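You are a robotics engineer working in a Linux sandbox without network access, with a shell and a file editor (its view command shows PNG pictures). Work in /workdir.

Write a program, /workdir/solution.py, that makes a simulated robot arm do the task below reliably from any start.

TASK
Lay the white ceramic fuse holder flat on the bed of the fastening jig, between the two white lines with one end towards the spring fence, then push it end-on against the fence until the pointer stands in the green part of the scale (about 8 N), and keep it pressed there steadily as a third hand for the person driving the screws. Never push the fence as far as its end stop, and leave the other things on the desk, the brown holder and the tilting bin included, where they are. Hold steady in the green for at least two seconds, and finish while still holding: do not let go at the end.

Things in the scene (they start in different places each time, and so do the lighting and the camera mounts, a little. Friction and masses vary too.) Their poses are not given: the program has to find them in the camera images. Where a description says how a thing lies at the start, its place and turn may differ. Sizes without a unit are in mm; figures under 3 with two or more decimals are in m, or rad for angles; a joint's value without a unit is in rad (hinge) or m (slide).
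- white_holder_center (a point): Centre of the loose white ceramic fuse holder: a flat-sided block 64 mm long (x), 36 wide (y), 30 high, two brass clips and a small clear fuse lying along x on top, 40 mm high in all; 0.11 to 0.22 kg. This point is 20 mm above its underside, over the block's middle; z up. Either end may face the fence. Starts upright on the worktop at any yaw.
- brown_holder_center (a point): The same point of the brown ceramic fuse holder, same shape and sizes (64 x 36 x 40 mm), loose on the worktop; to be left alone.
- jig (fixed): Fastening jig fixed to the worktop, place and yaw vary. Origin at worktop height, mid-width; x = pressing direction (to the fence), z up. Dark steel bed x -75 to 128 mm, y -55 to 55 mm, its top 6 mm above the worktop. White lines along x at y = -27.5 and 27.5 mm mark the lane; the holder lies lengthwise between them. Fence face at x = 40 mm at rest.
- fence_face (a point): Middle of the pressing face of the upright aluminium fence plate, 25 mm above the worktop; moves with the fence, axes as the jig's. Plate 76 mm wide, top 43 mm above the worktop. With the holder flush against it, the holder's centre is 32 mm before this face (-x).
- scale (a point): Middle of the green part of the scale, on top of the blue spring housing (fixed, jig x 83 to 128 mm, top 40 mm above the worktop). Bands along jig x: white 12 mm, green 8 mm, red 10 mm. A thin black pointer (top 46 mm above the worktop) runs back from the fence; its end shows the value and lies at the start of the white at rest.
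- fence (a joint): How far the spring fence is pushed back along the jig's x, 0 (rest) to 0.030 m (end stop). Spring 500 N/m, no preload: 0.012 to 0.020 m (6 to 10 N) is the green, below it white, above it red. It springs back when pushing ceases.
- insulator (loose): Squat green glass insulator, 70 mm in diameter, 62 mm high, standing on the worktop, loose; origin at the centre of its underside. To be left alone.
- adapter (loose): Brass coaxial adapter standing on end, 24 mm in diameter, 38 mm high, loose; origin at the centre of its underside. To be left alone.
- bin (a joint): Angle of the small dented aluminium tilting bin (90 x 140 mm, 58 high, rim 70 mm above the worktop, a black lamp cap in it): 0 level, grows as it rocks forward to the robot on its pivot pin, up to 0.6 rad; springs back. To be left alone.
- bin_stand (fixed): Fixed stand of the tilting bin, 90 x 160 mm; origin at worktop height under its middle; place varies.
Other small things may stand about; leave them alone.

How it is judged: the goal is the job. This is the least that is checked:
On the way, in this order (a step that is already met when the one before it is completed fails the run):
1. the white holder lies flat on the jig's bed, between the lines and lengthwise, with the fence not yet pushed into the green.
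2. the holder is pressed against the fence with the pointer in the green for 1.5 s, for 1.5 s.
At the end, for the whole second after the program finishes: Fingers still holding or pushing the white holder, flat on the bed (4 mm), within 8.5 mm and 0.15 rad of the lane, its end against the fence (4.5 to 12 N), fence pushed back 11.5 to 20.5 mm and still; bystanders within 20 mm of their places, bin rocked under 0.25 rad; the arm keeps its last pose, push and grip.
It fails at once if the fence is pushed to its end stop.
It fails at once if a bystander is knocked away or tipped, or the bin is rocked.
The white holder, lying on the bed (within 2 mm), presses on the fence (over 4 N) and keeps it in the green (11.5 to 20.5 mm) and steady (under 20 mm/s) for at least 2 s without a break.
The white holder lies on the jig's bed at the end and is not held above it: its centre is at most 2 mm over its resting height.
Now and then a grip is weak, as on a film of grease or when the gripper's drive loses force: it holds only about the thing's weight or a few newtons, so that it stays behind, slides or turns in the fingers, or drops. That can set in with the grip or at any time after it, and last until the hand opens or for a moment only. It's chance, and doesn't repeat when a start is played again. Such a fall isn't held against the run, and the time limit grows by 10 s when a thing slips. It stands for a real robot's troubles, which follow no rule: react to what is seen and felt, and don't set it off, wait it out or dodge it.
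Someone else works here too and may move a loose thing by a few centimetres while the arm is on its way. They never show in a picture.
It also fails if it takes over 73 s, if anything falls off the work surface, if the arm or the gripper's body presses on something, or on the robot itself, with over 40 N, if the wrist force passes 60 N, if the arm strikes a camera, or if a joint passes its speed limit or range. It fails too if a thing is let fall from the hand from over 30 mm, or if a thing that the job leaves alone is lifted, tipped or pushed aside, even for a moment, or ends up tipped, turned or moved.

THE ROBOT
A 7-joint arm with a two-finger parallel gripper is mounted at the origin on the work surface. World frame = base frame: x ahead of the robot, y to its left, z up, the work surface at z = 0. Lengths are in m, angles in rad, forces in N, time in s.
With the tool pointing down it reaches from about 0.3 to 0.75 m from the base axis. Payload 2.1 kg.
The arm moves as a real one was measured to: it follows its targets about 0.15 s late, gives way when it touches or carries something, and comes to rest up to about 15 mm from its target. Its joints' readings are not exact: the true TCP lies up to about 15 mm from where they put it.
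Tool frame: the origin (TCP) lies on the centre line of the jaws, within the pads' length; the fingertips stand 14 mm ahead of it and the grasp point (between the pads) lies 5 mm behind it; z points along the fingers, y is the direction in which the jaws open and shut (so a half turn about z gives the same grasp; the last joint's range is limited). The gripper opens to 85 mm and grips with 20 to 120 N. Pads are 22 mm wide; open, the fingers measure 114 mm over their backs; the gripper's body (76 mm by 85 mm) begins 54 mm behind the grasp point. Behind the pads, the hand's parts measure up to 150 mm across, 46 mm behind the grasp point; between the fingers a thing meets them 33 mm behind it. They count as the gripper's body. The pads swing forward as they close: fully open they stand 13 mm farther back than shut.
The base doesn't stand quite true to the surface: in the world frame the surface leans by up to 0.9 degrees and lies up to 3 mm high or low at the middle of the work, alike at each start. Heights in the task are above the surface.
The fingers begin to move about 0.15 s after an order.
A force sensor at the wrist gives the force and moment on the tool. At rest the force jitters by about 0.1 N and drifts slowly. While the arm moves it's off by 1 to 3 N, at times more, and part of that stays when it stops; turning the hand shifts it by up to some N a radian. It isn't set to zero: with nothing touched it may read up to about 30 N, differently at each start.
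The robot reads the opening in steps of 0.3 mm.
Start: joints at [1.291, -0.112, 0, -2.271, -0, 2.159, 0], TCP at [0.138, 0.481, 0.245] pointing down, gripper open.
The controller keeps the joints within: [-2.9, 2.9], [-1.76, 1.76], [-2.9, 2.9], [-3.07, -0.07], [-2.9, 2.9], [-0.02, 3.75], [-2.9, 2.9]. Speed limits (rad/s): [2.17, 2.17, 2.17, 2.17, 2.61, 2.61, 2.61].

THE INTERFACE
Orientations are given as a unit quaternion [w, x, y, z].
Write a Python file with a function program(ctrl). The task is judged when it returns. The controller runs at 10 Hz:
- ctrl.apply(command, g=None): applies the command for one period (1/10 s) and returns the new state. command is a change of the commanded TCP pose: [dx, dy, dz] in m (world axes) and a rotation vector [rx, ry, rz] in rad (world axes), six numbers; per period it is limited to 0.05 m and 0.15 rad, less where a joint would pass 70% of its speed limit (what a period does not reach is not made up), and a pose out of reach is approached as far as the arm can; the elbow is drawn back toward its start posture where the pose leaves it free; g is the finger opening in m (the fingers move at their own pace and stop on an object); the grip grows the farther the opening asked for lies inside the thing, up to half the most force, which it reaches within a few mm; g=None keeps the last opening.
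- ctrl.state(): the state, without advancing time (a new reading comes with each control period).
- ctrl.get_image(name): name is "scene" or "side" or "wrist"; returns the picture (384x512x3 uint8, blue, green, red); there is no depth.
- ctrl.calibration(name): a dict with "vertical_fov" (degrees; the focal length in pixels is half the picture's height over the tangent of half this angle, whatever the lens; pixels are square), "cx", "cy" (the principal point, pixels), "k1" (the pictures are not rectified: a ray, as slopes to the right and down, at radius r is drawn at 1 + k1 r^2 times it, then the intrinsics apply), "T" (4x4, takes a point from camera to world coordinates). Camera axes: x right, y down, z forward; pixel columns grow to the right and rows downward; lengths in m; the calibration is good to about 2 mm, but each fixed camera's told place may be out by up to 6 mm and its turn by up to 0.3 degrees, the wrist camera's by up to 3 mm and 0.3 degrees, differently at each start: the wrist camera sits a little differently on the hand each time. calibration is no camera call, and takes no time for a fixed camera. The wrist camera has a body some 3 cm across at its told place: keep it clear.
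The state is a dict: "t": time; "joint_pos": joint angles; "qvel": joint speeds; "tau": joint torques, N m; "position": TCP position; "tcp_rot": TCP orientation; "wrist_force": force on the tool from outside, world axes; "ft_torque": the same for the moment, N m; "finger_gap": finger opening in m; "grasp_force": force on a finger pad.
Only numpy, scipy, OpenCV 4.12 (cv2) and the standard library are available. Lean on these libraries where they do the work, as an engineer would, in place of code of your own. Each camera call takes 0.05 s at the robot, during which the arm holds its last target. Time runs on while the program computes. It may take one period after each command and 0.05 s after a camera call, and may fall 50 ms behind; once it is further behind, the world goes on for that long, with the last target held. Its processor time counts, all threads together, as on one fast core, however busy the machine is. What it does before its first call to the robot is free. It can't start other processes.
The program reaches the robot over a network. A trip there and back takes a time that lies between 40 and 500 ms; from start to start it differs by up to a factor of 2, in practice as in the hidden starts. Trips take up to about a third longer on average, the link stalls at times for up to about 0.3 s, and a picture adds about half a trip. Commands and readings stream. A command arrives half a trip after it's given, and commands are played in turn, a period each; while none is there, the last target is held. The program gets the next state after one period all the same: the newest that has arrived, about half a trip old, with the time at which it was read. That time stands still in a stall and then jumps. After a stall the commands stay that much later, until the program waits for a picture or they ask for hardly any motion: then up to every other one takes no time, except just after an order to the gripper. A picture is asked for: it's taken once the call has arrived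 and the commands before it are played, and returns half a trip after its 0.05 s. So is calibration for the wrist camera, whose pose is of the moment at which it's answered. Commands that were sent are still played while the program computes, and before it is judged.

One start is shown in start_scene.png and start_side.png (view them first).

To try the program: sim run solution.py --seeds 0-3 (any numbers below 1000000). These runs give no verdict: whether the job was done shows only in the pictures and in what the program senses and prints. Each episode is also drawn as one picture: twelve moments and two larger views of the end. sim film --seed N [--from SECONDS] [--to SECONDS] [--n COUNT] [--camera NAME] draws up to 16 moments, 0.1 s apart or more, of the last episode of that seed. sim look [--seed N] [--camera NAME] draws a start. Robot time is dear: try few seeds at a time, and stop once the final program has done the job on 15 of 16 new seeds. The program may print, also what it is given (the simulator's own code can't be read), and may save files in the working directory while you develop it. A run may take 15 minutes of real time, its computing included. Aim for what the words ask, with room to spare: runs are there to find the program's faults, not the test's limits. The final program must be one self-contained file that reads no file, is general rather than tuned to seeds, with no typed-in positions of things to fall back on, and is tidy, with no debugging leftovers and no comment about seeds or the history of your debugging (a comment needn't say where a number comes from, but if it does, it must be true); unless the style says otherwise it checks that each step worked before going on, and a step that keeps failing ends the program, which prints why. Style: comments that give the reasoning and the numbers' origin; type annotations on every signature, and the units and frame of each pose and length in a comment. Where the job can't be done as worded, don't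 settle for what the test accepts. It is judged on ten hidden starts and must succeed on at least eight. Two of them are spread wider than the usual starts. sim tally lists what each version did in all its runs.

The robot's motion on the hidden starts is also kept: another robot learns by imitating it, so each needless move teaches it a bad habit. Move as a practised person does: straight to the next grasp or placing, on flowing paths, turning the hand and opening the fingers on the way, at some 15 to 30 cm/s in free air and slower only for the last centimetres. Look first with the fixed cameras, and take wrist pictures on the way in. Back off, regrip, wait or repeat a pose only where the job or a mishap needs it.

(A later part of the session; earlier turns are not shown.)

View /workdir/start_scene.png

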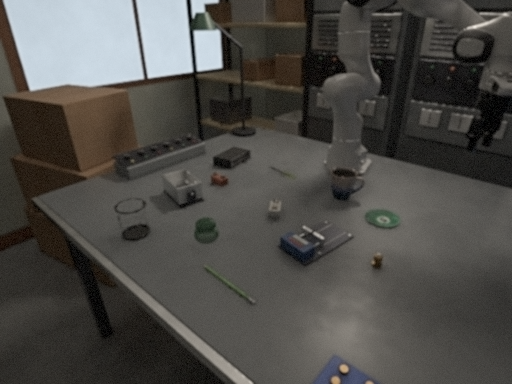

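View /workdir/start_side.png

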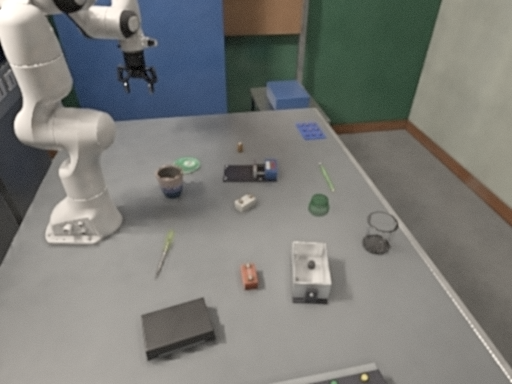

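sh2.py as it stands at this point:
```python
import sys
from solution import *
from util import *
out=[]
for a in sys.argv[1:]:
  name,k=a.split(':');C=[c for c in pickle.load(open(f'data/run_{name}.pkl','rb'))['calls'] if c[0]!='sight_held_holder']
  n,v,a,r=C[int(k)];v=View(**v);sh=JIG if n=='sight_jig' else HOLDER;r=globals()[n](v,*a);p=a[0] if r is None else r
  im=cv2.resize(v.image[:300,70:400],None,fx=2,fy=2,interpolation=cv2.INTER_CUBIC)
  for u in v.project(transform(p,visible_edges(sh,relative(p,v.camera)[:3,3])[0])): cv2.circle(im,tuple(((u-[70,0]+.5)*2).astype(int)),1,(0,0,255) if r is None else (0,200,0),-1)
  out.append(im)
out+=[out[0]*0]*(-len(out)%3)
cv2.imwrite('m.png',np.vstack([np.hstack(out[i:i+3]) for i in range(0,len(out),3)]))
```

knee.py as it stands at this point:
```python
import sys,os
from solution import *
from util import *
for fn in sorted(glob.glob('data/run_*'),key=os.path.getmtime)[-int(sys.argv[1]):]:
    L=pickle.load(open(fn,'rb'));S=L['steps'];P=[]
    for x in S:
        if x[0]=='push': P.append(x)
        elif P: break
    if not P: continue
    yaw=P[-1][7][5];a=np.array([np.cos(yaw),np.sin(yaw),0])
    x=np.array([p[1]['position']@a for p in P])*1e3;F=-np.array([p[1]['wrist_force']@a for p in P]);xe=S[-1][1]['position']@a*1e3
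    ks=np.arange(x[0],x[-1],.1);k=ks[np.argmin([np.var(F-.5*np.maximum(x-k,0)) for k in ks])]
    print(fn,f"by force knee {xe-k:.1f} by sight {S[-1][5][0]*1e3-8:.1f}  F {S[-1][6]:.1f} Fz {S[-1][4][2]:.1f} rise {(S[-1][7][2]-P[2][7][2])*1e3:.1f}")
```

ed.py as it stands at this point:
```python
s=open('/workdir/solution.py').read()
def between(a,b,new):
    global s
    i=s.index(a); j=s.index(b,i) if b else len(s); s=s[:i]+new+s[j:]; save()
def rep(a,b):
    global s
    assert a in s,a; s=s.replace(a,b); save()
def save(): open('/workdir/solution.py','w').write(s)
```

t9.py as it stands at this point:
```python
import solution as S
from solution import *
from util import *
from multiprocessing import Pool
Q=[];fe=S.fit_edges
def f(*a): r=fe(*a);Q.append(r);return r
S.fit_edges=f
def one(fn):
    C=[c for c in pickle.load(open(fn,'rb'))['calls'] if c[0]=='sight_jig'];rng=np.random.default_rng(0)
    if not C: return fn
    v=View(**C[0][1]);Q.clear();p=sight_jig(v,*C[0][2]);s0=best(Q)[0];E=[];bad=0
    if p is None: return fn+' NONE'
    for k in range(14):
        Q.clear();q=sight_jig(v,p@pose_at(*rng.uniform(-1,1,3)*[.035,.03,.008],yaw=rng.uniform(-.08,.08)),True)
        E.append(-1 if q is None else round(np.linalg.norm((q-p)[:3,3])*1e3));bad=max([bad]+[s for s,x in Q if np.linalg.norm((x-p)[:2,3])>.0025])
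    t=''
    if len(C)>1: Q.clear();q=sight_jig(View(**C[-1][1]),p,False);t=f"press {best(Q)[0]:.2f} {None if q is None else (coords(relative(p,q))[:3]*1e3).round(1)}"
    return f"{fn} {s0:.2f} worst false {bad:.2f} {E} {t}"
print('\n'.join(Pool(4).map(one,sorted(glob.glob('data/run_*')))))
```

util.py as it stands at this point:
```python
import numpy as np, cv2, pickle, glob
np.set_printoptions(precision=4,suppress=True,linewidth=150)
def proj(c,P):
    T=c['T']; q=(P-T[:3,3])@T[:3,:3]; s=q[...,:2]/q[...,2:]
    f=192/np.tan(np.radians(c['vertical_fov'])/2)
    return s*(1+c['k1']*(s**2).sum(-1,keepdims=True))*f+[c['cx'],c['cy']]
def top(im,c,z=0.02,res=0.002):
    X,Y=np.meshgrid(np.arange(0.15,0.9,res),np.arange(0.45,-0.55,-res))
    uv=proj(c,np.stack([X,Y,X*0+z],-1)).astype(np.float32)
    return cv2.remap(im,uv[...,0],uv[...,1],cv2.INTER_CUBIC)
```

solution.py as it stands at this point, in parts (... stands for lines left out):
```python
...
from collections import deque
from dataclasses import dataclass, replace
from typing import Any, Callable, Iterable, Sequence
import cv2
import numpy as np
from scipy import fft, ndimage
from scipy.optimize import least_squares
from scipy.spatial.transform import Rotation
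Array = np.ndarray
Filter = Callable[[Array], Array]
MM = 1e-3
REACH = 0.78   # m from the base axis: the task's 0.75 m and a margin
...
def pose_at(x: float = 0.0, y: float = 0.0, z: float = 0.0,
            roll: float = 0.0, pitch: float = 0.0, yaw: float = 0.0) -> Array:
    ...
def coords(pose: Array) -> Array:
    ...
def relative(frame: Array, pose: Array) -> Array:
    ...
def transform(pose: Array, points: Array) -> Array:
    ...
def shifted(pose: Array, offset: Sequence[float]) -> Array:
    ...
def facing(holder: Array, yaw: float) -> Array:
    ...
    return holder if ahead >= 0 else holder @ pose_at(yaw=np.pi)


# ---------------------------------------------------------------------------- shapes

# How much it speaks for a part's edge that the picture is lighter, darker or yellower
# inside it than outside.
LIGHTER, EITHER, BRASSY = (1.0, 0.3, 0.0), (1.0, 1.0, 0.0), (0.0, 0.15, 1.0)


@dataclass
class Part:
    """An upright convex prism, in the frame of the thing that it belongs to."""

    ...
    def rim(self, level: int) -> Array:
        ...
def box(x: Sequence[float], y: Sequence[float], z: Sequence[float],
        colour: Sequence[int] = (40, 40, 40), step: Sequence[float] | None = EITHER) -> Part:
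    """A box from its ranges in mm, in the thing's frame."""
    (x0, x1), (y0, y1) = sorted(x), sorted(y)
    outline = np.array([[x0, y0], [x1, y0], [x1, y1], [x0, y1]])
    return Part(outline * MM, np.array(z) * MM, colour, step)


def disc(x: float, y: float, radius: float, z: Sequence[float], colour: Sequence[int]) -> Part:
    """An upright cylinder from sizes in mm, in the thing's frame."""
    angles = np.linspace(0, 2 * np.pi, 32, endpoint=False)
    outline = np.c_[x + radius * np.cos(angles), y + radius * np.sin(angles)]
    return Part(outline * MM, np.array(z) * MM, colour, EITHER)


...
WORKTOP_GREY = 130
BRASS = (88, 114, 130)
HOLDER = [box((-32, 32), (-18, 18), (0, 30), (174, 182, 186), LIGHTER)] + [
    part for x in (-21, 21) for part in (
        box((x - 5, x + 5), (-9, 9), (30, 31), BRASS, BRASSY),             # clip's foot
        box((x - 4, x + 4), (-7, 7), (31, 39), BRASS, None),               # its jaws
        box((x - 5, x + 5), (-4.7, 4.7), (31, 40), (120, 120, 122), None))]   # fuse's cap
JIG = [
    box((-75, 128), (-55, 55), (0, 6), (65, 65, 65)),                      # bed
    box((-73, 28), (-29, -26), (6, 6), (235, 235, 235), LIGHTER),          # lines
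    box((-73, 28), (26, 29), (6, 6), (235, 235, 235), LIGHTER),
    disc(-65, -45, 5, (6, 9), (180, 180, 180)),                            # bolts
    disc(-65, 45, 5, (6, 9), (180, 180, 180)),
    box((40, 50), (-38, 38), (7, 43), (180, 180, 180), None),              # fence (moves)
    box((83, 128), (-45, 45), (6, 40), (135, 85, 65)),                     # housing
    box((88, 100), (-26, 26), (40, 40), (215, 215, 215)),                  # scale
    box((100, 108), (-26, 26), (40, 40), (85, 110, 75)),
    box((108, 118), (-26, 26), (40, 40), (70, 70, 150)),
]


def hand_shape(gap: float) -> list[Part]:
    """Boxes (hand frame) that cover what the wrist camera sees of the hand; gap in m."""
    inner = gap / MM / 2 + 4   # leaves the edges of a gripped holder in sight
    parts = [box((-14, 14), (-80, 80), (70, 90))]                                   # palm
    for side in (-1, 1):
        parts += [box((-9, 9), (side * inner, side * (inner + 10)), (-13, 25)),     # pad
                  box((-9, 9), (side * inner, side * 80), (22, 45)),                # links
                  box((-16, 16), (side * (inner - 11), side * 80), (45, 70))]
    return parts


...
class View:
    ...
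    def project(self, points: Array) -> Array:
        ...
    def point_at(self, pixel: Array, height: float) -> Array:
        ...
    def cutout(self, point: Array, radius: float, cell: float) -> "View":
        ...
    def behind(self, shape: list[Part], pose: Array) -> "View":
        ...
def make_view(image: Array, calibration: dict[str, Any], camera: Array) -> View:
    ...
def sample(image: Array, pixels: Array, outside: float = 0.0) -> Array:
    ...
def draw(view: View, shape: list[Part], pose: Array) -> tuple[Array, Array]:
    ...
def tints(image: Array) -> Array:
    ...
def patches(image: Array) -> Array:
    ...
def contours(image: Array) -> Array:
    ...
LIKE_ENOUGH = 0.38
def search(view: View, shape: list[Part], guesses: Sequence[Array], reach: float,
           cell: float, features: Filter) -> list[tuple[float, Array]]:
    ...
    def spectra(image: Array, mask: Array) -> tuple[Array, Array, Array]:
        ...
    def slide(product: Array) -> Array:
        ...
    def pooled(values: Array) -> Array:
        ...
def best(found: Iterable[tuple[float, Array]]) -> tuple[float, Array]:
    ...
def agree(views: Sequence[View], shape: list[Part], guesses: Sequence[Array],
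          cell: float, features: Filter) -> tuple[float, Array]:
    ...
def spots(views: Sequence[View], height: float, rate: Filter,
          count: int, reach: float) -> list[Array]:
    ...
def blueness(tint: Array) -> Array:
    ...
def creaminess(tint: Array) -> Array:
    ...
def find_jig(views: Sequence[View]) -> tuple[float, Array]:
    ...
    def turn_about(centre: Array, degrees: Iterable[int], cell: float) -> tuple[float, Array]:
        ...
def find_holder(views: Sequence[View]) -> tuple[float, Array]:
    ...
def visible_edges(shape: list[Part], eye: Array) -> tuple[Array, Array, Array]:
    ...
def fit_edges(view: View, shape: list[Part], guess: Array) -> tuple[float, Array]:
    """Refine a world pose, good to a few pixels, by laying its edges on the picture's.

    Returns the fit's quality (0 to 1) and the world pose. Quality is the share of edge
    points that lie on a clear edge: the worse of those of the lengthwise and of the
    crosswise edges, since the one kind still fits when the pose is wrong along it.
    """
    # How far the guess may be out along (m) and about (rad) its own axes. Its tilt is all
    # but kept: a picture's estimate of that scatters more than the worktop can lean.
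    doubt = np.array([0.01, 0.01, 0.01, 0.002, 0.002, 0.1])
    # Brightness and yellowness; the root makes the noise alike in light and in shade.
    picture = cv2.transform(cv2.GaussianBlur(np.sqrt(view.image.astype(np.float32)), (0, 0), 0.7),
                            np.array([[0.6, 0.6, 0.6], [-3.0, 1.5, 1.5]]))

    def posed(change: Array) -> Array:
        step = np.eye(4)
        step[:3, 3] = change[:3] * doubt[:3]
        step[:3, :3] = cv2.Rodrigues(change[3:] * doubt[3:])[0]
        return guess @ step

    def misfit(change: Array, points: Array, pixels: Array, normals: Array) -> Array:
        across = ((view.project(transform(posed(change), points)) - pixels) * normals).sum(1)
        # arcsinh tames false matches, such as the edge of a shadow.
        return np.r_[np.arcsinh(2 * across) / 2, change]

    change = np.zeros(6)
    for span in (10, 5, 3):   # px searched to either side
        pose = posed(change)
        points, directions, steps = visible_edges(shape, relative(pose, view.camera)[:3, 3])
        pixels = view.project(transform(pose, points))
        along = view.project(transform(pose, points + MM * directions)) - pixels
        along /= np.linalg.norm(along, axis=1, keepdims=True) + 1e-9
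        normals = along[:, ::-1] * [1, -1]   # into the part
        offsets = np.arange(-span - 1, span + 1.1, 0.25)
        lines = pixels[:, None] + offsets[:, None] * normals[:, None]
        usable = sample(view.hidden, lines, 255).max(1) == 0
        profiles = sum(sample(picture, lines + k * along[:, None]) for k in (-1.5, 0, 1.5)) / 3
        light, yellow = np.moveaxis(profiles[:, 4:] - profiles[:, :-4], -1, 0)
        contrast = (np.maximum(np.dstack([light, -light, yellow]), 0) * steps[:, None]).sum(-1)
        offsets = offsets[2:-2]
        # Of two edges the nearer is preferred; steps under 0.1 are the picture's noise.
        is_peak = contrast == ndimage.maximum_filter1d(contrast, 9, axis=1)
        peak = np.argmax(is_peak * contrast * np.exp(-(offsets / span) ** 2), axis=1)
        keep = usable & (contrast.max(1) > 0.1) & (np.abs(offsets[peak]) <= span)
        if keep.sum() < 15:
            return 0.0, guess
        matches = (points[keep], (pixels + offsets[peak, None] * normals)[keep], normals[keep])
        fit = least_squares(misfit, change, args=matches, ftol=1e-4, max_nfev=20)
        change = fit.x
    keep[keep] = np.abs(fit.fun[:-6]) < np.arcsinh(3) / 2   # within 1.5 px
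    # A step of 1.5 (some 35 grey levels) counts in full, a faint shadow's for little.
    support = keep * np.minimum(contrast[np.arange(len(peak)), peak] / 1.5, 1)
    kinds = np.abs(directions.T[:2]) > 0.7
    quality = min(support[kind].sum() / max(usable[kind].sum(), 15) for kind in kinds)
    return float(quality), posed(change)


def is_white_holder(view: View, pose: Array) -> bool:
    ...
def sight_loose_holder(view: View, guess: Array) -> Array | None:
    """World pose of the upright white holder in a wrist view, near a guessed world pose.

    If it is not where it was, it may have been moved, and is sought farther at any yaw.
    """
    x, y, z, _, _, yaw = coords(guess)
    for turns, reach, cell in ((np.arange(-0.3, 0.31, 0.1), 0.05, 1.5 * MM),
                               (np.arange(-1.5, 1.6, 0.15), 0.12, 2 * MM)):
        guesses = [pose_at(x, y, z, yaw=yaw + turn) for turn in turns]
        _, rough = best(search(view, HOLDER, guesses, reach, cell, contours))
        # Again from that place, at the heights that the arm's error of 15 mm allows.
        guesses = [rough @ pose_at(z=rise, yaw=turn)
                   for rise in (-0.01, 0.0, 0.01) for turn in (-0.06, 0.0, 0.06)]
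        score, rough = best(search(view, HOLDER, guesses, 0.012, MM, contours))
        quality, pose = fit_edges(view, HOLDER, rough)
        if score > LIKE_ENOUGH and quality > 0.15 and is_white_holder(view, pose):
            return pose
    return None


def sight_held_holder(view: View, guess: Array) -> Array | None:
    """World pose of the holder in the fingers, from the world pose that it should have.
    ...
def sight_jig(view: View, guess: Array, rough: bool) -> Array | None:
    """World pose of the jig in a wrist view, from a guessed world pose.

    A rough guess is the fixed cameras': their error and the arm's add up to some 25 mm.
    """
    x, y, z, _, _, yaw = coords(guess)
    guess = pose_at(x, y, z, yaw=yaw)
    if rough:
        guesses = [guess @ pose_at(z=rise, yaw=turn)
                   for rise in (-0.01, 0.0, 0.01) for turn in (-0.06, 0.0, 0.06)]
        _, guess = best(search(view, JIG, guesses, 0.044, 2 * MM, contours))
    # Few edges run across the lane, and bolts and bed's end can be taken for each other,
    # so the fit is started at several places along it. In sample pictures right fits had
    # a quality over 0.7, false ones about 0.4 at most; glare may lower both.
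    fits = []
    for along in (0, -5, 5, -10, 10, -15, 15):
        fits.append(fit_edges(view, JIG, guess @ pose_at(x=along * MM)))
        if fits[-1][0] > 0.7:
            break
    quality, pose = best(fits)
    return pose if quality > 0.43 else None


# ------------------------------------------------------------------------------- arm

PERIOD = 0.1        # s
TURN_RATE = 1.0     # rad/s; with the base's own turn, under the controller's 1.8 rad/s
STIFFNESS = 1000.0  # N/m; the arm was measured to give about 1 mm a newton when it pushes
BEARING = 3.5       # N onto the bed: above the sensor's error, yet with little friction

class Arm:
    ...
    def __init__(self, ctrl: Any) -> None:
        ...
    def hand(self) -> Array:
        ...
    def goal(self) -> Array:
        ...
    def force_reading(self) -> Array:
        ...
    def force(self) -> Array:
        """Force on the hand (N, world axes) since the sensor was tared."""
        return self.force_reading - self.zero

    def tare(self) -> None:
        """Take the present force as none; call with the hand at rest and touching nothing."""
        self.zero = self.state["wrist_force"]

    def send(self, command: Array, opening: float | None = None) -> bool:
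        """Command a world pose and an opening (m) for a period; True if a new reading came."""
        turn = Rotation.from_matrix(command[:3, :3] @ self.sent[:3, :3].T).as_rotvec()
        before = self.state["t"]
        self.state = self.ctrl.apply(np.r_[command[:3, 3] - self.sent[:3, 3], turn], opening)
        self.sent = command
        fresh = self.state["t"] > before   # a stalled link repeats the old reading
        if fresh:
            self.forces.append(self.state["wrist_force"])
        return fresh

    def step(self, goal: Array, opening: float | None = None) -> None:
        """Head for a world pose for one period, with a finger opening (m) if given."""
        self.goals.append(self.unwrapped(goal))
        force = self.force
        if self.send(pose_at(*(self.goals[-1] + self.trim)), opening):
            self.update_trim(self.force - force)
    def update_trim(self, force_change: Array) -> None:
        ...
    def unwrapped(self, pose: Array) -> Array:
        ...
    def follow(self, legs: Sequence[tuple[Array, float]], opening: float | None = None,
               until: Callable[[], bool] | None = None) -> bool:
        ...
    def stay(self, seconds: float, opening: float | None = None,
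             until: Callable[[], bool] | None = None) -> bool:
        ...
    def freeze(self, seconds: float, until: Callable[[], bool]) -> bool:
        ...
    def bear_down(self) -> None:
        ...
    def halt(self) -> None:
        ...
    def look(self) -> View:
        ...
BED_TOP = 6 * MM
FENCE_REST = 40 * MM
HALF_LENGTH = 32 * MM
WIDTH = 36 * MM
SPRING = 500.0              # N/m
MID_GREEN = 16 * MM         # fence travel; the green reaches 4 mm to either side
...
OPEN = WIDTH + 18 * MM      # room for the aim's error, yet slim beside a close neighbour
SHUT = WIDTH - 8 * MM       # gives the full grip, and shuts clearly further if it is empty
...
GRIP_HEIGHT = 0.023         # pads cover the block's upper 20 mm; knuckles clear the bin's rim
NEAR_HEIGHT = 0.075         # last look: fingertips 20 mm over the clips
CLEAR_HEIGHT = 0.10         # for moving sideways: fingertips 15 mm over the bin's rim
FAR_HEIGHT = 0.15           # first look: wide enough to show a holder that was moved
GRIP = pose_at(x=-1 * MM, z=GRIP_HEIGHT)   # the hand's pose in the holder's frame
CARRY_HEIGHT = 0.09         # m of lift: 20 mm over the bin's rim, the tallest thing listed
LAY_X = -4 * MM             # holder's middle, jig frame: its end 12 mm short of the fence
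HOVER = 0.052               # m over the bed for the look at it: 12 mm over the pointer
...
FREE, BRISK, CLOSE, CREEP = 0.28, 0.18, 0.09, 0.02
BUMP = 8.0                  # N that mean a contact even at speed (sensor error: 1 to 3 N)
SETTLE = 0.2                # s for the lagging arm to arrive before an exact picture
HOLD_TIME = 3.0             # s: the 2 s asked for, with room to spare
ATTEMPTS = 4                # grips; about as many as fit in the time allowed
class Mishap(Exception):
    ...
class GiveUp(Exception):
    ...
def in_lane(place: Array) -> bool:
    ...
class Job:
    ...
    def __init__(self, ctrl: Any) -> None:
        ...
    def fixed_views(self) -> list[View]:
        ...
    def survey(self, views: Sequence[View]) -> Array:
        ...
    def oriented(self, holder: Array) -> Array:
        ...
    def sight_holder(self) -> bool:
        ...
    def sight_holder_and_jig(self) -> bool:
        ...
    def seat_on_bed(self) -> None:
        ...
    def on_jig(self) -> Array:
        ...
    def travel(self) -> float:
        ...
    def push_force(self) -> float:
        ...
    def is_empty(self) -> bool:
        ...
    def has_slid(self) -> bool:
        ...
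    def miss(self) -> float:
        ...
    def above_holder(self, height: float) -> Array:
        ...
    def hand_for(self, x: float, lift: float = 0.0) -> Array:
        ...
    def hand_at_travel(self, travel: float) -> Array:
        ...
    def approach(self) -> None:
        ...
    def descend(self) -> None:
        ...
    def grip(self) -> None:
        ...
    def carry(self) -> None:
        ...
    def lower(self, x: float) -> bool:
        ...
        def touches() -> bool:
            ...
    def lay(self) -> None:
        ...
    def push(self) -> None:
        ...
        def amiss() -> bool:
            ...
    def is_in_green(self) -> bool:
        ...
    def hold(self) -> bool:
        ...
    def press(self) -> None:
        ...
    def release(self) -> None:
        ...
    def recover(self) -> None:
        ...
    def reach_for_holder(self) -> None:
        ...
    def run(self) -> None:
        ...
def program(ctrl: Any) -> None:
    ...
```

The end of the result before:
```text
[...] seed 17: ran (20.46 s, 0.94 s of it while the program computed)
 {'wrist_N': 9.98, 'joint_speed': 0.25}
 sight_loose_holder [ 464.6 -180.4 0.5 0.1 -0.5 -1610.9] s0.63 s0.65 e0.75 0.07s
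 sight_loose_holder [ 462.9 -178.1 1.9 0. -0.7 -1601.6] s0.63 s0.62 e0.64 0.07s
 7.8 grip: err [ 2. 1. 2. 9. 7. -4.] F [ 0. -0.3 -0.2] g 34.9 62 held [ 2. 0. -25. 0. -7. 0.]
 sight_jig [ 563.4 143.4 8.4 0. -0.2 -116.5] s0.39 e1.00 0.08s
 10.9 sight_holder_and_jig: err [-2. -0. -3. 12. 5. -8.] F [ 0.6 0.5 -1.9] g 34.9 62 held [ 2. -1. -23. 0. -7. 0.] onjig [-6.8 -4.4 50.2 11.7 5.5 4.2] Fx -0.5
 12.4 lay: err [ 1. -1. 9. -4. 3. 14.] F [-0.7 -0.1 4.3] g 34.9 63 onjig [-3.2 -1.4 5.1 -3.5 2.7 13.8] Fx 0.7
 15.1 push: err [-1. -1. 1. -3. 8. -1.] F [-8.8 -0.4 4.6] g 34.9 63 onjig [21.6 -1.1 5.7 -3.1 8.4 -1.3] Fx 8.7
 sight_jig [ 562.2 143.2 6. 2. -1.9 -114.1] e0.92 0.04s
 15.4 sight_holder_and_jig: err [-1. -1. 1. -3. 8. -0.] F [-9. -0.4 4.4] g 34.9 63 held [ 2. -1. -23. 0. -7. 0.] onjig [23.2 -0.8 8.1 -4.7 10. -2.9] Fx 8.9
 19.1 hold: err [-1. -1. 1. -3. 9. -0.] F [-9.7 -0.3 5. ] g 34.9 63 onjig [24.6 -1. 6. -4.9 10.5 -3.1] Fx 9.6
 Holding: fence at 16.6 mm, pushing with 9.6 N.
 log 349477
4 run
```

```bash
cd /workdir; export OPENBLAS_NUM_THREADS=1; python3 sh2.py 349178:2 349178:4 349178:7 345562:2 371592:2 371592:3; python3 knee.py 5
```

View /workdir/m.png

```text
data/run_337406.pkl by force knee 15.7 by sight 13.8  F 8.0 Fz 4.1 rise 0.4
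data/run_371592.pkl by force knee 17.7 by sight 13.9  F 9.2 Fz 5.1 rise 0.2
data/run_349477.pkl by force knee 16.7 by sight 13.6  F 8.7 Fz 4.6 rise 0.7
data/run_345562.pkl by force knee 16.1 by sight 13.6  F 8.1 Fz 4.2 rise 0.8
data/run_349178.pkl by force knee 9.4 by sight 14.2  F 7.5 Fz 4.2 rise -0.6
```

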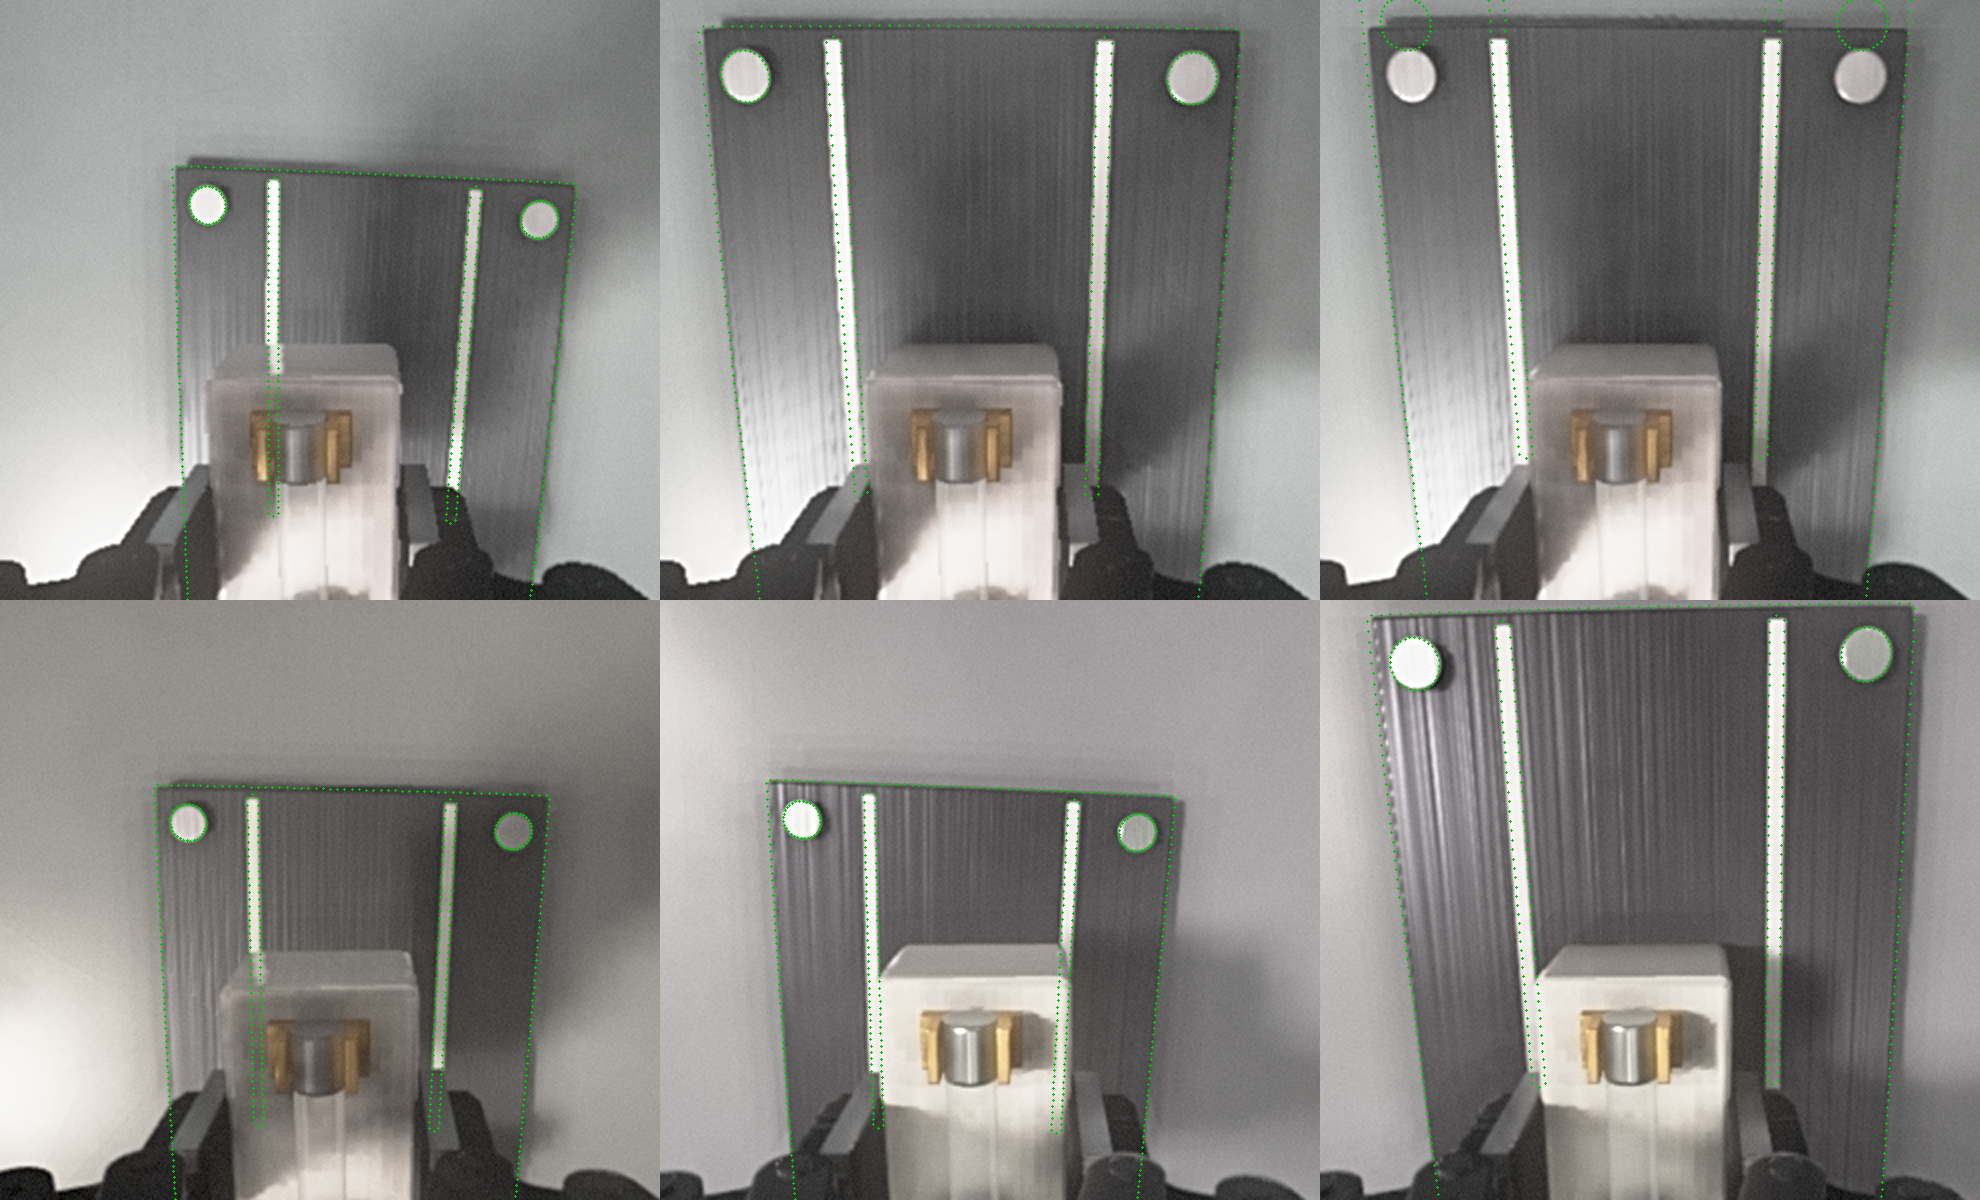

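```bash
cd /workdir; export OPENBLAS_NUM_THREADS=1; python3 - <<'E'
from ed import *
between("JIG = [","def hand_shape",'''JIG = [
    box((-75, 128), (-55, 55), (0, 6), (65, 65, 65)),   # bed; its shadow mimics its edges
    box((-73, 28), (-29, -26), (6, 6), (235, 235, 235), LIGHTER),          # lines
    box((-73, 28), (26, 29), (6, 6), (235, 235, 235), LIGHTER),
    disc(-65, -45, 5, (6, 9), (180, 180, 180)),                            # bolts
    disc(-65, 45, 5, (6, 9), (180, 180, 180)),
    box((40, 50), (-38, 38), (7, 43), (180, 180, 180)),                    # fence at rest
    box((83, 128), (-45, 45), (6, 40), (135, 85, 65)),                     # housing
    box((88, 100), (-26, 26), (40, 40), (215, 215, 215)),                  # scale
    box((100, 108), (-26, 26), (40, 40), (85, 110, 75)),
    box((108, 118), (-26, 26), (40, 40), (70, 70, 150)),
]


''')
rep("LIGHTER, EITHER, BRASSY = (1.0, 0.3, 0.0), (1.0, 1.0, 0.0),","LIGHTER, BRASSY = (1.0, 0.3, 0.0),"); rep("| None = EITHER","| None = None"); rep("colour, EITHER)","colour, LIGHTER)")
rep("An upright cylinder from","A light upright cylinder from")
rep('''    kinds = np.abs(directions.T[:2]) > 0.7
    quality = min(support[kind].sum() / max(usable[kind].sum(), 15) for kind in kinds)''','''    lengthwise = np.abs(directions[:, 0]) > 0.999
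    quality = min(support[kind].sum() / max(usable[kind].sum(), 30)
                  for kind in (lengthwise, ~lengthwise))''')
rep('''the worse of those of the lengthwise and of the
    crosswise edges, since the one kind still fits when the pose is wrong along it.''','''of the lengthwise edges or of the others, whichever
    is worse, since the one kind still fits when the pose is wrong along it.''')
between("    x, y, z, _, _, yaw = coords(guess)\n    guess = pose_at","# ------------------------------------------------------------------------------- arm",'''    x, y, z, _, _, yaw = coords(guess)
    guess = pose_at(x, y, z, yaw=yaw)
    if rough:
        guesses = [guess @ pose_at(z=rise, yaw=turn)
                   for rise in (-0.01, 0.0, 0.01) for turn in (-0.06, 0.0, 0.06)]
        _, guess = best(search(view, JIG, guesses, 0.044, 2 * MM, contours))
    # The search is least sure along the lane, so the fit is started at several places.
    fits = []
    for along in (0, -6, 6, -12, 12, -18, 18) if rough else (0,):
        fits.append(fit_edges(view, JIG, guess @ pose_at(x=along * MM)))
        if fits[-1][0] > 0.6:   # both bolts fit
            break
    quality, pose = best(fits)
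    return pose if quality > 0.35 else None   # one bolt may be lost in shade or glare


''')
E
python3 t9.py
```

```text
data/run_333786.pkl 0.98 worst false 0.59 [0, 0, 0, 0, 0, 0, 0, 0, 0, 0, 0, 0, 0, 0] press 0.97 [-1.8 -0.2  0.3]
data/run_335902.pkl 0.97 worst false 0.12 [0, 0, 0, 0, 0, 0, 0, 0, 0, 0, 0, 0, 0, 0] press 0.97 [ 0.3  0.2 -2.4]
data/run_336932.pkl 0.97 worst false 0.17 [0, 0, 0, 0, 0, 0, 0, 0, 0, 0, 0, 0, 0, 0] press 0.91 [-1.  -0.8 -2.1]
data/run_337406.pkl 0.98 worst false 0.20 [0, 0, 0, 0, 0, 0, 0, 0, 0, 0, 0, 0, 0, 0] press 0.91 [-1.  -0.5 -1.4]
data/run_340923.pkl 0.98 worst false 0.56 [0, 0, 0, 0, 0, 0, 0, 0, 0, 0, 0, 0, 0, 0] press 0.97 [-0.7 -0.4 -2.2]
data/run_345562.pkl 0.98 worst false 0.46 [0, 0, 0, 0, 0, 0, 0, 0, 0, 0, 0, 0, 0, 0] press 0.97 [-0.7  0.4 -0.7]
data/run_349178.pkl 0.98 worst false 0.52 [0, 0, 0, 9, 0, 0, 0, 0, 0, 0, 0, 0, 0, 0] press 0.95 [-2.6 -0.1 -5.1]
data/run_349477.pkl 0.97 worst false 0.18 [0, 0, 0, 0, 0, 0, 0, 0, 0, 0, 0, 0, 0, 0] press 0.94 [-1.1 -0.3 -2.3]
data/run_350266.pkl 0.98 worst false 0.27 [0, 0, 0, 0, 0, 0, 0, 0, 0, 0, 0, 0, 0, 0] press 0.85 [-0.3 -2.4 -0.9]
data/run_353878.pkl 0.97 worst false 0.09 [0, 0, 0, 0, 0, 0, 0, 0, 0, 0, 0, 0, 0, 0] press 0.97 [-1.1  1.4 -0. ]
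data/run_354235.pkl 0.97 worst false 0.62 [0, 0, 0, 0, 0, 0, 0, 0, 0, 0, 0, 0, 6, 0] press 0.98 [-1.9 -0.6 -1.2]
data/run_354457.pkl 0.98 worst false 0.54 [0, 0, 0, 0, 0, 0, 0, 0, 0, 0, 0, 0, 0, 10] press 0.97 [-1.2  0.8 -0.8]
data/run_361205.pkl 0.97 worst false 0.15 [0, 0, 0, 0, 0, 0, 0, 0, 0, 0, 0, 0, 0, 0] press 0.98 [-0.9 -0.8 -0.9]
data/run_367468.pkl 1.00 worst false 0.00 [0, 0, 0, 0, 0, 0, 0, 0, 0, 0, 0, 0, 0, 0] press 0.98 [-0.6  0.8 -1. ]
data/run_369034.pkl 0.99 worst false 0.19 [0, 0, 0, 0, 0, 0, 0, 0, 0, 0, 0, 0, 0, 0] press 0.98 [-0.9 -0.5 -0.5]
data/run_369587.pkl 0.98 worst false 0.14 [0, 0, 0, 0, 0, 0, 0, 0, 0, 0, 0, 0, 0, 0] press 0.97 [-1.1 -1.1 -0.9]
data/run_371506.pkl 0.98 worst false 0.00 [0, 0, 0, 0, 0, 0, 0, 0, 0, 0, 0, 0, 0, 0] press 0.96 [-1.5  0.1 -2.5]
data/run_371592.pkl 0.98 worst false 0.27 [0, 0, 0, 0, 0, 0, 0, 0, 0, 0, 1, 0, 0, 0] press 0.95 [-0.9  0.2 -4.5]
```

```bash
cd /workdir; export OPENBLAS_NUM_THREADS=1; cat > t10.py <<'E'
import os
from solution import *
from util import *
for fn in sorted(glob.glob('data/run_*'),key=os.path.getmtime)[-13:]:
    L=pickle.load(open(fn,'rb'));C=[c for c in L['calls'] if c[0]=='sight_jig'];v=View(**C[0][1]);p=sight_jig(v,*C[0][2]);q=sight_jig(View(**C[1][1]),p,False)
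    s=[x[2] for x in L['imgs'] if np.array_equal(x[1],v.image)][0];b=[x[1] for x in L['steps'] if x[1]['t']<s['t']][-1]
    print(fn,(coords(relative(q,p))[:3]*1e3).round(1),'before-after',((b['position']-s['position'])*1e3).round(1),round(s['t']-b['t'],2))
E
python3 t10.py
```

```text
data/run_336932.pkl [1.  0.8 2.1] before-after [-2.2  2.9  7.8] 0.3
data/run_335902.pkl [-0.3 -0.2  2.3] before-after [-4.6  0.4  8.5] 0.53
data/run_354457.pkl [ 1.2 -0.1  1.2] before-after [-1.6  0.6  1.2] 0.23
data/run_369034.pkl [ 1.1 -0.   0.7] before-after [-2.6 -0.1 -0.1] 0.23
data/run_371506.pkl [ 1.6 -0.1  2.4] before-after [-1.2  0.2  5.8] 0.34
data/run_361205.pkl [0.9 0.8 0.8] before-after [-1.8  0.1 -0.5] 0.21
data/run_367468.pkl [ 0.6 -0.7  1. ] before-after [-2.  -0.3  2. ] 0.23
data/run_340923.pkl [0.7 0.4 2.2] before-after [-3.4  1.   4.9] 0.32
data/run_337406.pkl [1.  0.5 1.4] before-after [-3.   0.8  3.4] 0.2
data/run_371592.pkl [ 1.  -0.2  4.5] before-after [-4.2 -0.4 14.2] 0.43
data/run_349477.pkl [1.1 0.3 2.3] before-after [-1.6  1.9  8.1] 0.31
data/run_345562.pkl [ 0.7 -0.4  0.7] before-after [-1.4 -0.3  1.9] 0.21
data/run_349178.pkl [2.3 0.2 4.9] before-after [-2.1 -2.7 17.6] 0.46
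```

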